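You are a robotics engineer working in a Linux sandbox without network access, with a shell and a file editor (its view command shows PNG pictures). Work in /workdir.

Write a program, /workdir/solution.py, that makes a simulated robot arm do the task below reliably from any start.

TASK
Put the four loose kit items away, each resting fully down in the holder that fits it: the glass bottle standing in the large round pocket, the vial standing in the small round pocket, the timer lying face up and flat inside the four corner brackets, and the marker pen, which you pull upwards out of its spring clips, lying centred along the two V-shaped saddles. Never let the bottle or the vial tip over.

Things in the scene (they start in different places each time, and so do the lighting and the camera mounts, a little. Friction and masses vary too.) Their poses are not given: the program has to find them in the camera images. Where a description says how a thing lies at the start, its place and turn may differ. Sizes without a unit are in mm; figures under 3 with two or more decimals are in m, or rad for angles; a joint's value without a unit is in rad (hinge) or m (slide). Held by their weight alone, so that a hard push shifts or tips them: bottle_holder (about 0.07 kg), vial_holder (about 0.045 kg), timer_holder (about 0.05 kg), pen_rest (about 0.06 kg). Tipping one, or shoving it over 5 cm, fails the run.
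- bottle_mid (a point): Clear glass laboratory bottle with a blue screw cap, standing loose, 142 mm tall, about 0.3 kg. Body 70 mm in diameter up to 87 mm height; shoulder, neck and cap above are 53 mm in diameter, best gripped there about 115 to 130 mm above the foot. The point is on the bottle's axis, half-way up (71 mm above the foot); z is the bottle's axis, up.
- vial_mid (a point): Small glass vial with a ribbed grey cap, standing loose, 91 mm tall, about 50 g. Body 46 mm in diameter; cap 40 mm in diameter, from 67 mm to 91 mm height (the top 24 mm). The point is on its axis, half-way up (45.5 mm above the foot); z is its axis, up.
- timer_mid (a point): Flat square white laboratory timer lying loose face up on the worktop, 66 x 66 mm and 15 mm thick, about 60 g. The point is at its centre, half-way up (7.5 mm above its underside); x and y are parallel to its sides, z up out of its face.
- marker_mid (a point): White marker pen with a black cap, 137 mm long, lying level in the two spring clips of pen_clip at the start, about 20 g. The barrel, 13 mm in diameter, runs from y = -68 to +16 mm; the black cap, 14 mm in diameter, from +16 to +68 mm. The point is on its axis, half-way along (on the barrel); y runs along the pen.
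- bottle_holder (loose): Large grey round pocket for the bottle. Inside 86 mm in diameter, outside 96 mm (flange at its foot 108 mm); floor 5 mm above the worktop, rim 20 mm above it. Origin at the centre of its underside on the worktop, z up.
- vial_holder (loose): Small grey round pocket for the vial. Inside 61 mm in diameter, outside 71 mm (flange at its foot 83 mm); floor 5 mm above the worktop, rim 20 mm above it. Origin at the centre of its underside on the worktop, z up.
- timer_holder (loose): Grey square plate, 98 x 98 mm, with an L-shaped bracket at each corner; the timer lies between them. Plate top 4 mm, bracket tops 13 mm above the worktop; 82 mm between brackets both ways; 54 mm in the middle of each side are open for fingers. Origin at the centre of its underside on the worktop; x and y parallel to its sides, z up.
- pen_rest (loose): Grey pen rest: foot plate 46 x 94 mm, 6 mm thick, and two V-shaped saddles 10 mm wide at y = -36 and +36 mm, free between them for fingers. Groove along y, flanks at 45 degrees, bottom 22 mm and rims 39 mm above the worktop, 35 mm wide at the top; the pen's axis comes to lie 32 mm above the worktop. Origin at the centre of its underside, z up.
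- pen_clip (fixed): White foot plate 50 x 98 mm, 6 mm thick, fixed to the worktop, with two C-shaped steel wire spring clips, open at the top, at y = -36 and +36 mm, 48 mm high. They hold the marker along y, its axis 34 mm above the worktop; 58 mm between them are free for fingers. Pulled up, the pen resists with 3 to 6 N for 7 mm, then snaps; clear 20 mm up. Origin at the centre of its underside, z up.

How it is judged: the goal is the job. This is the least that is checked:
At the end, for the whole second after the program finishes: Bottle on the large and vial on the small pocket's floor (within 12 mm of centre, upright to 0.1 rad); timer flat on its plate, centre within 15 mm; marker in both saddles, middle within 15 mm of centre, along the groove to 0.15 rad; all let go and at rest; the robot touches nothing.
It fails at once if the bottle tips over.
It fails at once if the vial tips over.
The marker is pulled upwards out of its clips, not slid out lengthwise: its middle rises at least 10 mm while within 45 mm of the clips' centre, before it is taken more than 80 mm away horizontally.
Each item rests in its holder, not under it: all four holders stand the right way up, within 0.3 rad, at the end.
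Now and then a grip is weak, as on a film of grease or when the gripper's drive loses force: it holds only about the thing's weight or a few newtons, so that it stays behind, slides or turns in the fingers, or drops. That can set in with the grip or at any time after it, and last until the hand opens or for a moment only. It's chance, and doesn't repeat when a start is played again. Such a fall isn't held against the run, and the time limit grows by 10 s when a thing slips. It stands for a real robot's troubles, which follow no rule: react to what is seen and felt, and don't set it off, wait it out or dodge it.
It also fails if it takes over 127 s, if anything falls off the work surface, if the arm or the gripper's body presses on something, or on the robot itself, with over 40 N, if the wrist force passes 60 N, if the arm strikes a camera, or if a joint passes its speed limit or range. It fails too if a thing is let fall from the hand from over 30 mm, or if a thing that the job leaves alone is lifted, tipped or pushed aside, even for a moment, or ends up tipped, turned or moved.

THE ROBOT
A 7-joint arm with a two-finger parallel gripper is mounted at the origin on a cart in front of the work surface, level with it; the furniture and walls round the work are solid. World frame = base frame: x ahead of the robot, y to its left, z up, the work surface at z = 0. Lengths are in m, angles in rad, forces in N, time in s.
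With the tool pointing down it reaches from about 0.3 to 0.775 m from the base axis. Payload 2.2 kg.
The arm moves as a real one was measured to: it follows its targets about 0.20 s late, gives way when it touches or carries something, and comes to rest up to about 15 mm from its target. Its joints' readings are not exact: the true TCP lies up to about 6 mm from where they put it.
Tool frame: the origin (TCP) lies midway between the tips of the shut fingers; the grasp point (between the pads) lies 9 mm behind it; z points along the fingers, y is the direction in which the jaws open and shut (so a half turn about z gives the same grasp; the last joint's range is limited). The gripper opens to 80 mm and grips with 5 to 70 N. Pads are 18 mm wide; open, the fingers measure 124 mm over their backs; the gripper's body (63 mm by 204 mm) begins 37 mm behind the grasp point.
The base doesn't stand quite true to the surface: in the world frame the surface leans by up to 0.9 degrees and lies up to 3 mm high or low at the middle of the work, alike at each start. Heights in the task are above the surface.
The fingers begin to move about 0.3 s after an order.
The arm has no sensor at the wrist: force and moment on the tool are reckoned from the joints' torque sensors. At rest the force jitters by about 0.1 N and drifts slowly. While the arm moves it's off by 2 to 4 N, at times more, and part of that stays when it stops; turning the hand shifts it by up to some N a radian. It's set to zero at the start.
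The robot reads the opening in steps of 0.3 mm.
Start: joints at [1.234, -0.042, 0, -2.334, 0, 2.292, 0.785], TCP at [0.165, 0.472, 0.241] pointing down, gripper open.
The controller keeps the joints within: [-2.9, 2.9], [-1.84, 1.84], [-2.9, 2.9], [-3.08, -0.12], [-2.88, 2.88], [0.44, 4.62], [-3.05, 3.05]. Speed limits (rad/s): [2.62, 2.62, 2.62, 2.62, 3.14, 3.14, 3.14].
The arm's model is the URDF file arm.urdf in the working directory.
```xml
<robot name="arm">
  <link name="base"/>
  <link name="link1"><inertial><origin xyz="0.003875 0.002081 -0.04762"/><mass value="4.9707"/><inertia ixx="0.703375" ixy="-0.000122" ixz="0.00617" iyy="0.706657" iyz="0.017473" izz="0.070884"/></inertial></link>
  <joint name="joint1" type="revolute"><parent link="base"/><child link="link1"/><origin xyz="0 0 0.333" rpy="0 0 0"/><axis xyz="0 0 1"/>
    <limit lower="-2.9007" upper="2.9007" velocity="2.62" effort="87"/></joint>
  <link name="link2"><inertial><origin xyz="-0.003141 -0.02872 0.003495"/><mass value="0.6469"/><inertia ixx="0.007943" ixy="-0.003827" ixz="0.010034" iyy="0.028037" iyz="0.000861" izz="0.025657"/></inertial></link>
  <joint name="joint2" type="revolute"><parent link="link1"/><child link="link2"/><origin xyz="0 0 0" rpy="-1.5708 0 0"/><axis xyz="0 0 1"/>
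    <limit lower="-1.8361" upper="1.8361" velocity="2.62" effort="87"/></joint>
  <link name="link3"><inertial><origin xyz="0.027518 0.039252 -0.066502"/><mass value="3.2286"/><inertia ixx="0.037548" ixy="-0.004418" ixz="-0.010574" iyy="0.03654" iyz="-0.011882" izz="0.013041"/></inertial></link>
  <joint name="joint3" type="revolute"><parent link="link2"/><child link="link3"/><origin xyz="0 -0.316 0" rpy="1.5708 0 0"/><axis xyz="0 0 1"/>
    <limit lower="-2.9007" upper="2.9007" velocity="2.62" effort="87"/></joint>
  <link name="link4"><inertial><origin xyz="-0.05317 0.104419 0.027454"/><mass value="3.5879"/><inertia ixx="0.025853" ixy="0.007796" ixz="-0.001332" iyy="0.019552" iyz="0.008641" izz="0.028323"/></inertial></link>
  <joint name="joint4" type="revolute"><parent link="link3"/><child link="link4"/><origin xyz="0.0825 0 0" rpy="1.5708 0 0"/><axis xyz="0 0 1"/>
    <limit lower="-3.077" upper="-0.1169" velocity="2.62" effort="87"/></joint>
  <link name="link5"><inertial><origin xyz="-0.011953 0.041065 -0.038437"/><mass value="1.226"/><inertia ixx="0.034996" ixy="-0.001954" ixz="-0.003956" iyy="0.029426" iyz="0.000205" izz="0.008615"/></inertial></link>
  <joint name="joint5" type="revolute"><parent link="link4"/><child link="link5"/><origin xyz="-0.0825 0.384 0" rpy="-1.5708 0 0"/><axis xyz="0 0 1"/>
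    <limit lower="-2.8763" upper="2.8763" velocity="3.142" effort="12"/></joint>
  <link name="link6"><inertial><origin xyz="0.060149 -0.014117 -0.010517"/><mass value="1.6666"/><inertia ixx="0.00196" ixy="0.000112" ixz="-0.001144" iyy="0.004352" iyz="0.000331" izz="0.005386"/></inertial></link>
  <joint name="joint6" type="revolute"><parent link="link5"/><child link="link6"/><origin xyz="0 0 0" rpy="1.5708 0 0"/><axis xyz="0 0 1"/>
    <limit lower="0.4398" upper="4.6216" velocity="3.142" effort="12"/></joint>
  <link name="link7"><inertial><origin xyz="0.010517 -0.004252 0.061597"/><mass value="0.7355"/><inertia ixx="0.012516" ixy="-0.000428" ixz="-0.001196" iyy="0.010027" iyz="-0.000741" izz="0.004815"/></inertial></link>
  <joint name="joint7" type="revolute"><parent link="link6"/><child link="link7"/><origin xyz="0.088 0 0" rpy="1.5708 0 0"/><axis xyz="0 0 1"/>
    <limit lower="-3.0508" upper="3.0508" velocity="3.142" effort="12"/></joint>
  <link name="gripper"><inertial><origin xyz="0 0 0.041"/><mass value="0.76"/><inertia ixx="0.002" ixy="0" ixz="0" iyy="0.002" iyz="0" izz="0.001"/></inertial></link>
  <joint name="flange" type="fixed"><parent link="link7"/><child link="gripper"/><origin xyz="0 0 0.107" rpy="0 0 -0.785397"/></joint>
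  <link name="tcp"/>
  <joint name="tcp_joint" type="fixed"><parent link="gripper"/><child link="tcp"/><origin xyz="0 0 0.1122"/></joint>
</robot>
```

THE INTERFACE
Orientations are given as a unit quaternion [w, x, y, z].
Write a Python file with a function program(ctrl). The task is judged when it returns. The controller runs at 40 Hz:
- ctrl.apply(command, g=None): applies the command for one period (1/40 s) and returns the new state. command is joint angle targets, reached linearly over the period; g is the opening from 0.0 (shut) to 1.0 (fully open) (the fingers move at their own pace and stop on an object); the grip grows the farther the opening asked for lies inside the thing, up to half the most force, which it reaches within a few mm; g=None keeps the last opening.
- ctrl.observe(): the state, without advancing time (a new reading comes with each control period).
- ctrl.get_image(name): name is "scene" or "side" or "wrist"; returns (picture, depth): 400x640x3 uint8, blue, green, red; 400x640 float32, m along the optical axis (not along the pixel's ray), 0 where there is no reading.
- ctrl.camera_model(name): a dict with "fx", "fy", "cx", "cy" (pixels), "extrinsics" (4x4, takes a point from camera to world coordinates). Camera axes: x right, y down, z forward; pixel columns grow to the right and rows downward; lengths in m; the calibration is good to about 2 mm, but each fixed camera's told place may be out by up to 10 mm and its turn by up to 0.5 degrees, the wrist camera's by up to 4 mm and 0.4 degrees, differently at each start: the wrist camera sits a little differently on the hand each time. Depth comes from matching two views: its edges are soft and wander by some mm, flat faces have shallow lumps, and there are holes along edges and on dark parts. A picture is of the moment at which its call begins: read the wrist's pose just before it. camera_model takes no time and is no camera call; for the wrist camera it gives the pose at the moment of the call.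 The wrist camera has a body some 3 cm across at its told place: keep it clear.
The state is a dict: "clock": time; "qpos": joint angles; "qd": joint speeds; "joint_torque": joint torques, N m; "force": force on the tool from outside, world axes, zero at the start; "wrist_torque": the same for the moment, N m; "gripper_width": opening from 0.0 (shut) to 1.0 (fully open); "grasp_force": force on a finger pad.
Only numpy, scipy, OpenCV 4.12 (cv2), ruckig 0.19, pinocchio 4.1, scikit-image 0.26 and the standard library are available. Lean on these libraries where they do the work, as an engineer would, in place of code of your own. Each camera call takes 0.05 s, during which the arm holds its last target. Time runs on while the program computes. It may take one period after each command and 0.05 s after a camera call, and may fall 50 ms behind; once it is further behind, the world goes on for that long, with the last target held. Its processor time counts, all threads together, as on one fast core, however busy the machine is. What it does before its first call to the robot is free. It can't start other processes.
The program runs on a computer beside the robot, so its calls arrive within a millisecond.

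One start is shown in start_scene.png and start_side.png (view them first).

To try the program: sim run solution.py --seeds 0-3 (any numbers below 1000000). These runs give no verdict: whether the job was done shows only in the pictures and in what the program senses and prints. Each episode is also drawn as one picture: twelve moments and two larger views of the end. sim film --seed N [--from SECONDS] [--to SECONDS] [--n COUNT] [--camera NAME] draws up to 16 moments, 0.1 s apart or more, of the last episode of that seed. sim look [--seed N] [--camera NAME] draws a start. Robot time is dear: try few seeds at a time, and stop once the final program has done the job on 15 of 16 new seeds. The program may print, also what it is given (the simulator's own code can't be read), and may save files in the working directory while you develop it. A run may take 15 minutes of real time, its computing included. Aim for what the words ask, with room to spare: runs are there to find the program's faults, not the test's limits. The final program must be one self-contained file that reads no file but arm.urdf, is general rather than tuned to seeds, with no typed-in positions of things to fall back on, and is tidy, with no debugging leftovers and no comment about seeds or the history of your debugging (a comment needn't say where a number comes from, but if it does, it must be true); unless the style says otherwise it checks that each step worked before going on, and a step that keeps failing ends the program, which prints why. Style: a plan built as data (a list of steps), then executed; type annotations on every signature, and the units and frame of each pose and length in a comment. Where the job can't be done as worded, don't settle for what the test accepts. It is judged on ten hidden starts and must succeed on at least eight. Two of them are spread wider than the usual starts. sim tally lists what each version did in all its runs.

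```bash
cd /workdir; ls -la; sim --help; nproc
```

View /workdir/start_scene.png

View /workdir/start_side.png

```text
total 760
drwxr-xr-x  3 agent agent   4096 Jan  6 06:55 .
drwxr-xr-x 23 root  root    4096 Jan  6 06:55 ..
-rw-r--r--  1 agent agent   3568 Jan  1  1970 arm.urdf
drwxr-xr-x  2 agent agent   4096 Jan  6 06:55 pics
-rw-r--r--  1 agent agent 370339 Jan  1  1970 start_scene.png
-rw-r--r--  1 agent agent 385463 Jan  1  1970 start_side.png
usage: sim [-h] {run,look,film,tally} ...

positional arguments:
  {run,look,film,tally}

options:
  -h, --help            show this help message and exit
4
```

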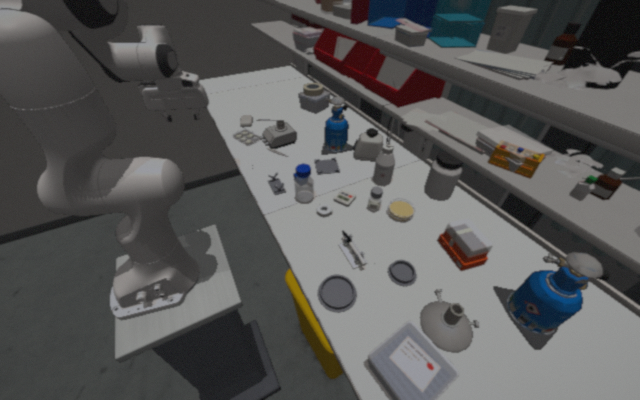

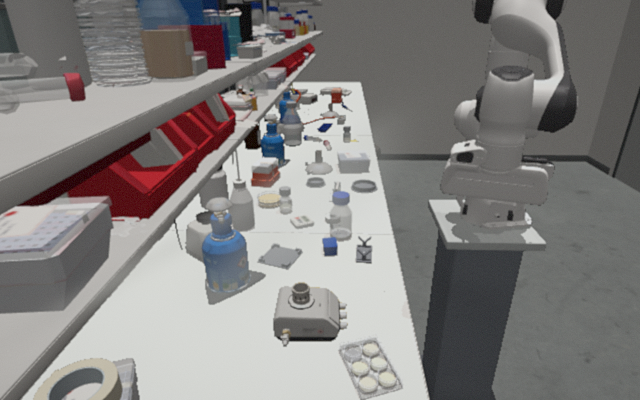

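```bash
cd /workdir; for c in run look film tally; do sim $c --help; done; ls pics; for s in 1 2 3 4; do sim look --seed $s; done; sim look --seed 1 --camera wrist; python3 -c "import matplotlib; print('mpl')"; python3 -V
```

```text
usage: sim run [-h] [--seeds SEEDS] [--film] program

positional arguments:
  program

options:
  -h, --help     show this help message and exit
  --seeds SEEDS
  --film
usage: sim look [-h] [--seed SEED] [--camera CAMERA]

options:
  -h, --help       show this help message and exit
  --seed SEED
  --camera CAMERA
usage: sim film [-h] [--seed SEED] [--from START] [--to STOP] [--n N]
                [--camera CAMERA]

options:
  -h, --help       show this help message and exit
  --seed SEED
  --from START
  --to STOP
  --n N
  --camera CAMERA
usage: sim tally [-h] [program]

positional arguments:
  program

options:
  -h, --help  show this help message and exit
picture: /workdir/pics/look_1.png
picture: /workdir/pics/look_2.png
picture: /workdir/pics/look_3.png
picture: /workdir/pics/look_4.png
picture: /workdir/pics/look_5.png
Python 3.13.15
Traceback (most recent call last):
  File "<string>", line 1, in <module>
    import matplotlib; print('mpl')
    ^^^^^^^^^^^^^^^^^
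ModuleNotFoundError: No module named 'matplotlib'
```

View /workdir/pics/look_1.png

View /workdir/pics/look_2.png

View /workdir/pics/look_3.png

View /workdir/pics/look_5.png

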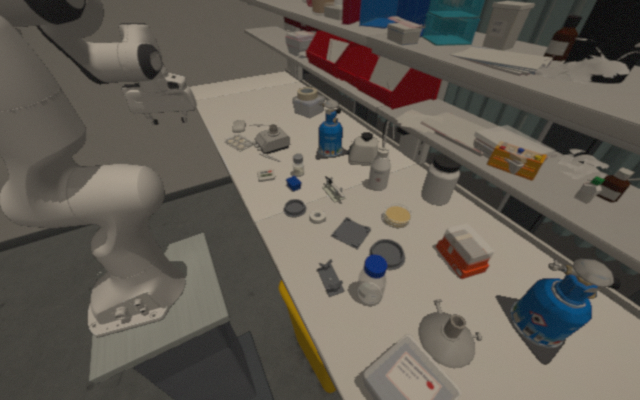

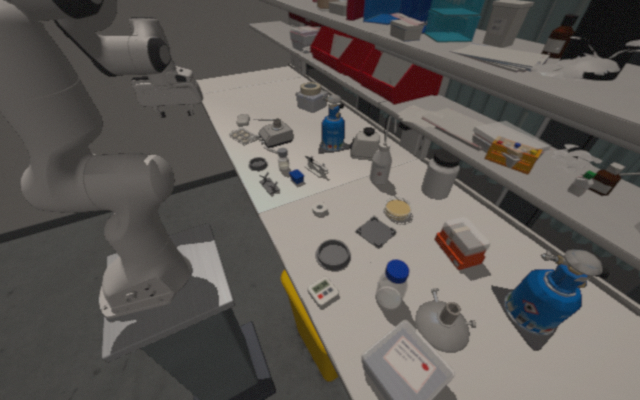

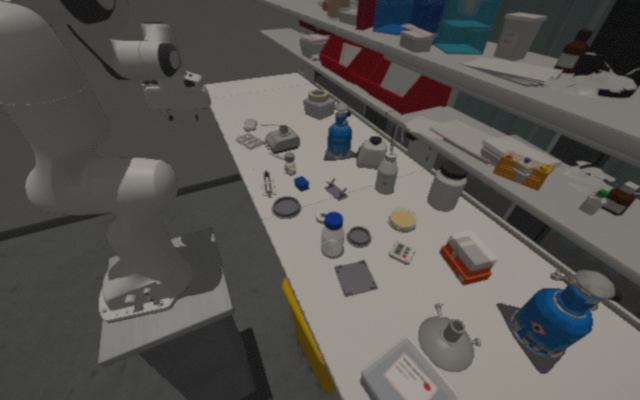

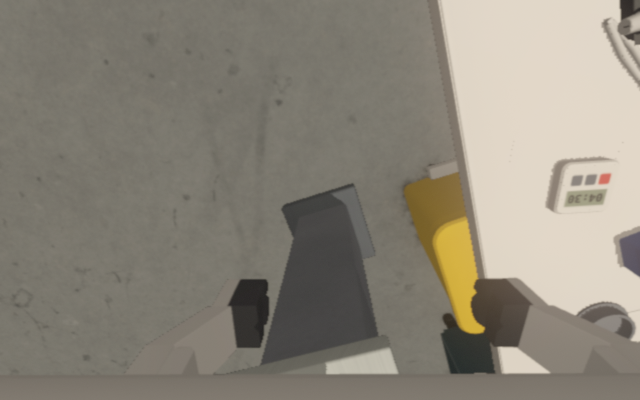

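```bash
cd /workdir; mkdir -p dev data; cat > dev/p0.py <<'E'
import numpy as np, pickle, time
def program(ctrl):
    s=ctrl.observe(); print(s)
    d={}
    for n in ("scene","side","wrist"):
        m=ctrl.camera_model(n); im,dp=ctrl.get_image(n); d[n]=(m,im,dp); print(n,m)
    d['s']=s
    pickle.dump(d,open('/workdir/data/p0_%d.pkl'%time.time_ns(),'wb'))
E
sim run dev/p0.py --seeds 1; ls data pics
```

```text
seed 1: ran (1.45 s)
  peaks (forces smoothed over 0.04 s; joint_speed as a share of its limit): {'wrist_N': 0.03, 'joint_speed': 0.0}
  printed:
    {'clock': 0.0, 'qpos': array([ 1.23390243e+00, -4.22939098e-02, -5.64219901e-05, -2.33389035e+00,
            4.29390297e-06,  2.29241450e+00,  7.85393450e-01]), 'qd': array([-2.46011058e-03,  5.22894674e-05,  2.92821476e-03,  2.04659741e-03,
            1.42688972e-03,  2.13394715e-03,  1.22748281e-03]), 'joint_torque': array([  0.31235522, -26.45439661,   0.30248645,  20.65398275,
             0.47729348,   2.25630226,   0.04097768]), 'force': array([0., 0., 0.]), 'wrist_torque': array([ 0.00263465, -0.00602797,  0.00178343]), 'grasp_force': 0.0, 'gripper_width': 0.99983850931677}
    scene {'fx': 275.87210186882487, 'fy': 275.87210186882487, 'cx': 321.73203850553796, 'cy': 197.53791609670557, 'extrinsics': array([[ 0.87758779, -0.30789653,  0.36747707,  0.19695942],
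           [-0.47932554, -0.57839644,  0.66007923, -0.56230997],
           [ 0.00931132, -0.75541861, -0.65517633,  0.67414338],
           [ 0.        ,  0.        ,  0.        ,  1.        ]])}
    side {'fx': 398.6724738234322, 'fy': 398.6724738234322, 'cx': 326.4517919564094, 'cy': 203.44016993215544, 'extrinsics': array([[-0.9996077 ,  0.00432925,  0.0276712 ,  0.46598757],
           [-0.02320709,  0.42509452, -0.90485142,  1.24759266],
           [-0.0156802 , -0.90513861, -0.42482728,  0.63494898],
           [ 0.        ,  0.        ,  0.        ,  1.        ]])}
    wrist {'fx': 278.7607292026149, 'fy': 278.7607292026149, 'cx': 325.84211716429206, 'cy': 196.51724914773084, 'extrinsics': array([[ 9.43671659e-01, -3.13135151e-01, -1.06912006e-01,
             1.69583145e-01],
           [-3.30883334e-01, -8.93189911e-01, -3.04512729e-01,
             5.46020314e-01],
           [-1.39085338e-04,  3.22735433e-01, -9.46489208e-01,
             3.34389936e-01],
           [ 0.00000000e+00,  0.00000000e+00,  0.00000000e+00,
             1.00000000e+00]])}
1 run
data:
p0_1799218615521633948.pkl

pics:
look_1.png
look_2.png
look_3.png
look_4.png
look_5.png
```

```bash
cd /workdir; cat > dev/u.py <<'E'
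import numpy as np, cv2, pickle, glob
def cloud(m,dp):
    v,u=np.mgrid[:400,:640]
    P=np.stack([(u-m['cx'])/m['fx']*dp,(v-m['cy'])/m['fy']*dp,dp],-1)
    E=np.array(m['extrinsics']); return P@E[:3,:3].T+E[:3,3]
def top(views,x0=0.1,x1=1.1,y0=-0.7,y1=0.7,r=0.002,zmax=0.3,zc=0.3):
    H,W=int((x1-x0)/r),int((y1-y0)/r)
    C=np.zeros((H,W,3),np.uint8);Z=np.full((H,W),-1.)
    P=np.concatenate([cloud(m,dp)[dp>0] for m,im,dp in views]);c=np.concatenate([im[dp>0] for m,im,dp in views])
    i=((x1-P[:,0])/r).astype(int);j=((y1-P[:,1])/r).astype(int)
    k=(i>=0)&(i<H)&(j>=0)&(j<W)&(P[:,2]<zmax)&(P[:,2]>-0.05)
    o=np.argsort(P[k,2]);i=i[k][o];j=j[k][o]
    C[i,j]=c[k][o];Z[i,j]=P[k,2][o]
    Zc=cv2.applyColorMap(np.clip((Z+0.01)/zc*255,0,255).astype(np.uint8),cv2.COLORMAP_TURBO);Zc[Z==-1]=0
    for A in (C,Zc):
        for x in np.arange(np.ceil(x0*10)/10,x1,.1): cv2.putText(A,'%.1f'%x,(0,int((x1-x)/r)),0,.4,(0,255,255))
        for y in np.arange(np.ceil(y0*10)/10,y1,.1): cv2.putText(A,'|%.1f'%y,(int((y1-y)/r),H-5),0,.4,(0,255,255))
    return C,Zc
E
python3 - <<'E'
import sys;sys.path.insert(0,'dev')
from u import *
d=pickle.load(open(glob.glob('data/p0*')[0],'rb'))
C,Z=top([d['scene'],d['side'],d['wrist']],zmax=1.0,zc=0.8,r=0.003,x1=1.3)
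C2,Z2=top([d['scene'],d['side'],d['wrist']],zmax=.3,zc=0.25,r=0.003,x1=1.3)
cv2.imwrite('pics/a.png',cv2.resize(np.vstack([np.hstack([C,Z]),np.hstack([C2,Z2])]),None,fx=1.5,fy=1.5,interpolation=0))
ims=[]
for n in ('scene','side','wrist'):
    m,im,dp=d[n];z=cloud(m,dp)[...,2];zc=cv2.applyColorMap(np.clip((z+0.02)/.12*255,0,255).astype(np.uint8),cv2.COLORMAP_TURBO);zc[dp==0]=0
    ims.append(np.hstack([im,zc]))
cv2.imwrite('pics/b.png',np.vstack(ims))
P=np.concatenate([cloud(d[n][0],d[n][2])[d[n][2]>0] for n in ('scene','side')])
for z in np.arange(0.05,1.0,0.05):
    k=(abs(P[:,1])<0.5)&(P[:,0]>0.35)&(P[:,2]>z)&(P[:,2]<z+.05)
    if k.any():print(round(z,2),np.percentile(P[k,0],[0,1,5,50]).round(3))
E
```

View /workdir/pics/a.png

View /workdir/pics/b.png

```text
0.05 [0.358 0.366 0.387 0.771]
0.1 [0.47  0.473 0.483 0.785]
0.15 [0.74  0.742 0.745 0.788]
0.2 [0.735 0.737 0.74  0.758]
0.25 [0.772 0.772 0.775 0.782]
0.3 [0.758 0.775 0.78  0.828]
0.35 [0.782 0.785 0.788 0.835]
0.4 [0.772 0.796 0.804 0.843]
0.45 [0.701 0.705 0.707 0.717]
0.5 [0.698 0.704 0.707 0.75 ]
0.55 [0.714 0.728 0.745 0.812]
0.6 [0.736 0.739 0.77  0.818]
0.65 [0.755 0.759 0.807 0.844]
```

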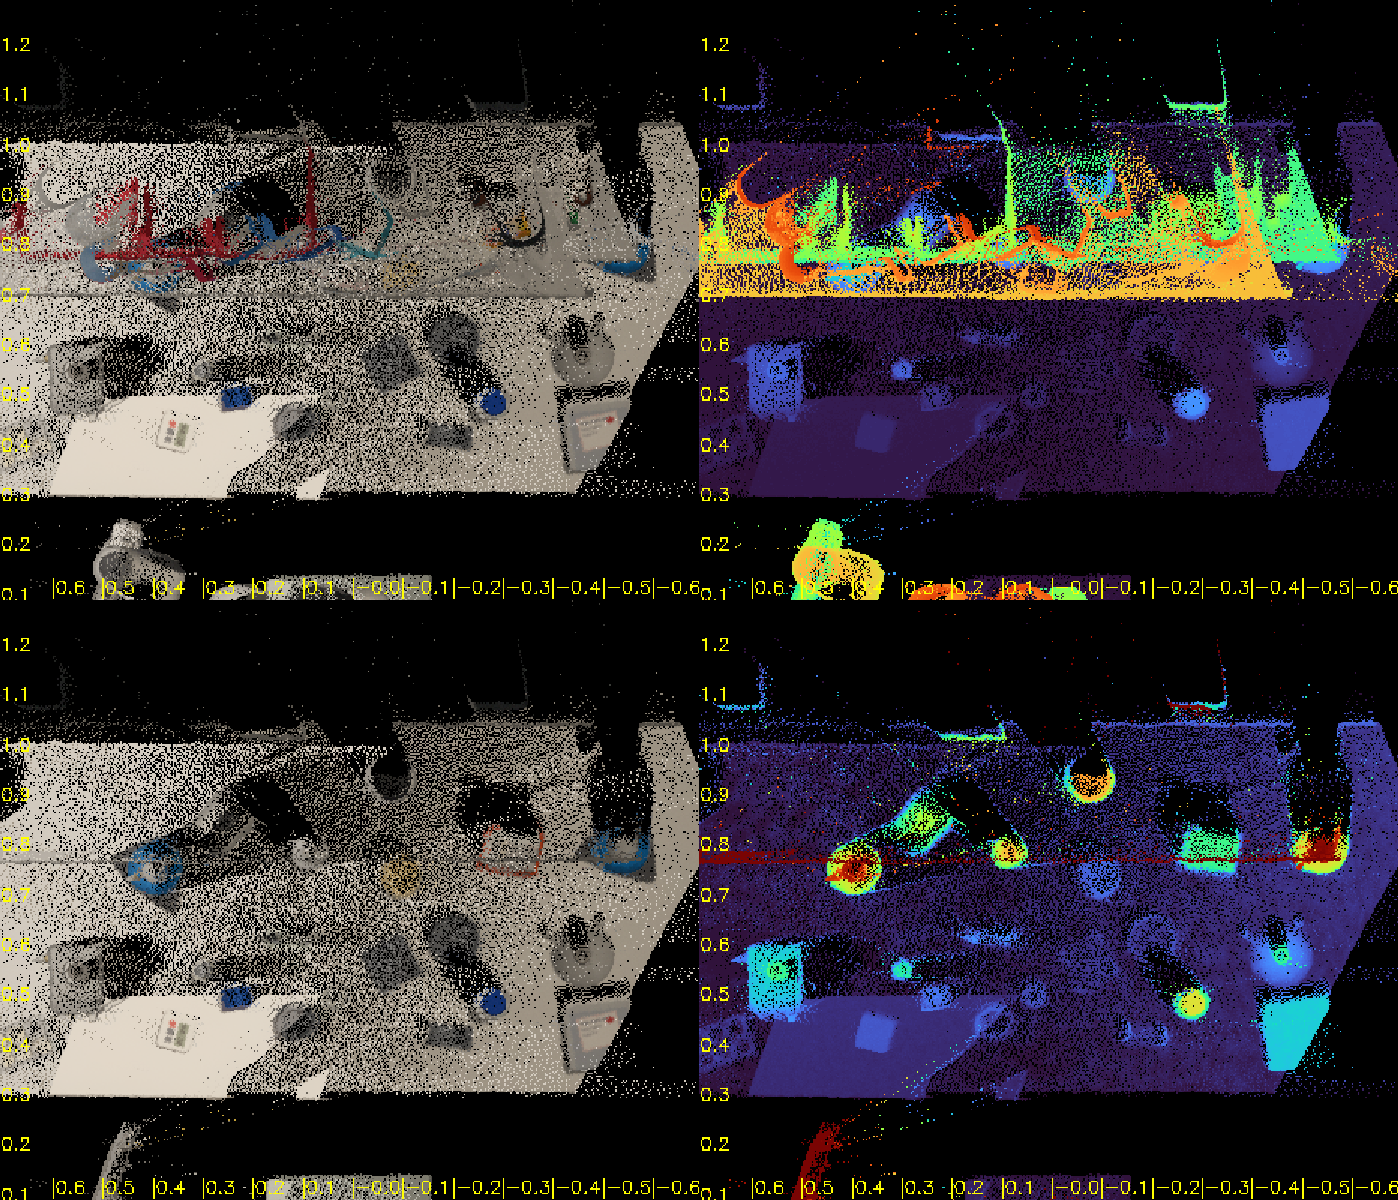

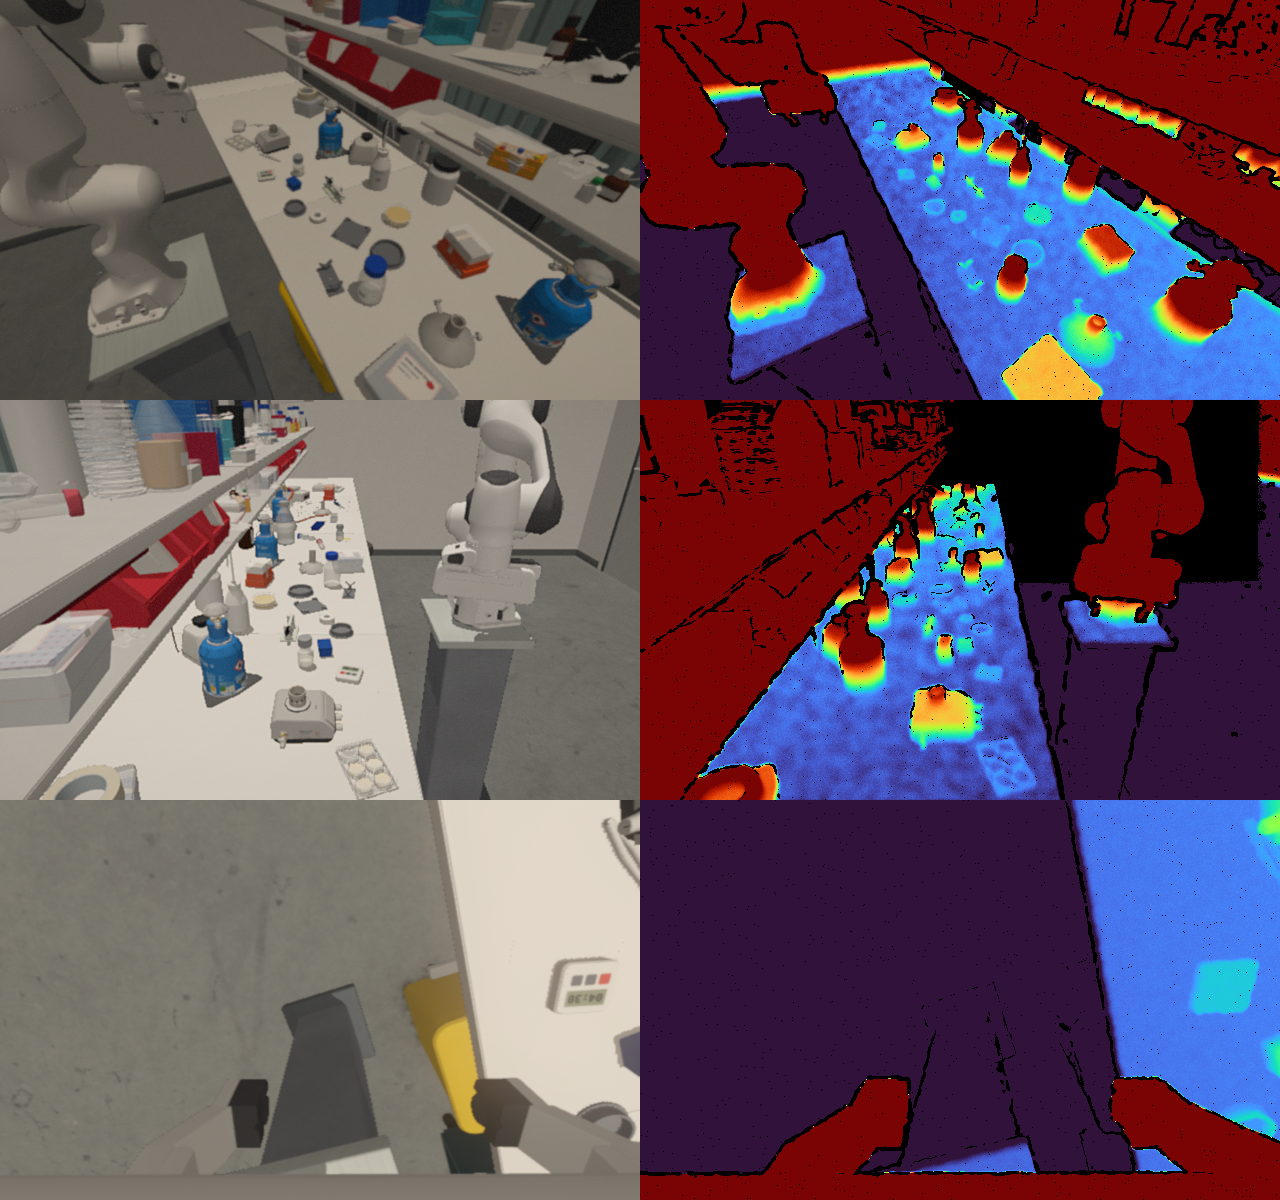

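```bash
cd /workdir; cat > dev/p1.py <<'E'
import numpy as np, pickle, time, pinocchio as pin
from scipy.spatial.transform import Rotation as Ro
M=pin.buildModelFromUrdf('arm.urdf');D=M.createData();F=M.getFrameId('tcp')
def fk(q):
    pin.framesForwardKinematics(M,D,q);return D.oMf[F].homogeneous.copy()
def ik(T,q):
    q=q.copy()
    for i in range(60):
        C=fk(q);e=np.r_[T[:3,3]-C[:3,3],pin.log3(T[:3,:3]@C[:3,:3].T)]
        J=pin.computeFrameJacobian(M,D,q,F,pin.LOCAL_WORLD_ALIGNED)
        Jp=J.T@np.linalg.inv(J@J.T+1e-5*np.eye(6));n=np.zeros(7);n[2]=-q[2]*.5
        q+=np.clip(Jp@e+(np.eye(7)-Jp@J)@n,-.2,.2)
    return q
def pose(x,y,z,yaw=0,tilt=0):
    T=np.eye(4);T[:3,:3]=Ro.from_euler('ZYX',[yaw,-tilt,np.pi]).as_matrix();T[:3,3]=x,y,z;return T
def program(ctrl):
    log=[];views=[];s=ctrl.observe();q=s['qpos'].copy();G=[1.0]
    def ap(qq):
        s=ctrl.apply(qq,G[0]);log.append((qq.copy(),G[0],s))
    def go(T,dur,hold=.7):
        nonlocal q
        q1=ik(T,q);n=int(dur*40)
        for i in range(1,n+1):
            t=i/n;ap(q+(q1-q)*(10*t**3-15*t**4+6*t**5))
        q=q1
        for i in range(int(hold*40)):ap(q)
    def snap(n='wrist'):
        s=ctrl.observe();m=ctrl.camera_model(n);im,dp=ctrl.get_image(n);views.append((n,m,im,dp,s))
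    snap('scene');snap('side');snap()
    for y in (.3,.05,-.2):
        go(pose(.43,y,.27,0,.45),1.6);snap()
    G[0]=0
    for i in range(50):ap(q)
    snap();G[0]=1
    for i in range(50):ap(q)
    go(pose(.5,-.1,.2),1.5);snap()
    go(pose(.505,-.1,.2),.4);go(pose(.51,-.1,.2),.4);go(pose(.51,-.1,.19),.4);go(pose(.51,-.09,.19),.4);snap()
    go(pose(.5,.15,.19,1.2),1.5);snap()
    pickle.dump((log,views),open('/workdir/data/p1_%d.pkl'%int(abs(views[0][1]['extrinsics'][0][3])*1e6),'wb'))
    print(int(abs(views[0][1]['extrinsics'][0][3])*1e6))
E
sim run dev/p1.py --seeds 1-3
```

```text
seed 1: ran (20.0 s)
  peaks (forces smoothed over 0.04 s; joint_speed as a share of its limit): {'wrist_N': 1.14, 'joint_speed': 0.41}
  printed:
    196959
seed 2: ran (20.0 s)
  peaks (forces smoothed over 0.04 s; joint_speed as a share of its limit): {'wrist_N': 1.15, 'joint_speed': 0.41}
  printed:
    173054
seed 3: ran (20.0 s)
  peaks (forces smoothed over 0.04 s; joint_speed as a share of its limit): {'wrist_N': 1.15, 'joint_speed': 0.41}
  printed:
    183864
seed 1 drawn, picture: /workdir/pics/film_4_1.png
seed 2 drawn, picture: /workdir/pics/film_4_2.png
seed 3 drawn, picture: /workdir/pics/film_4_3.png
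3 run
```

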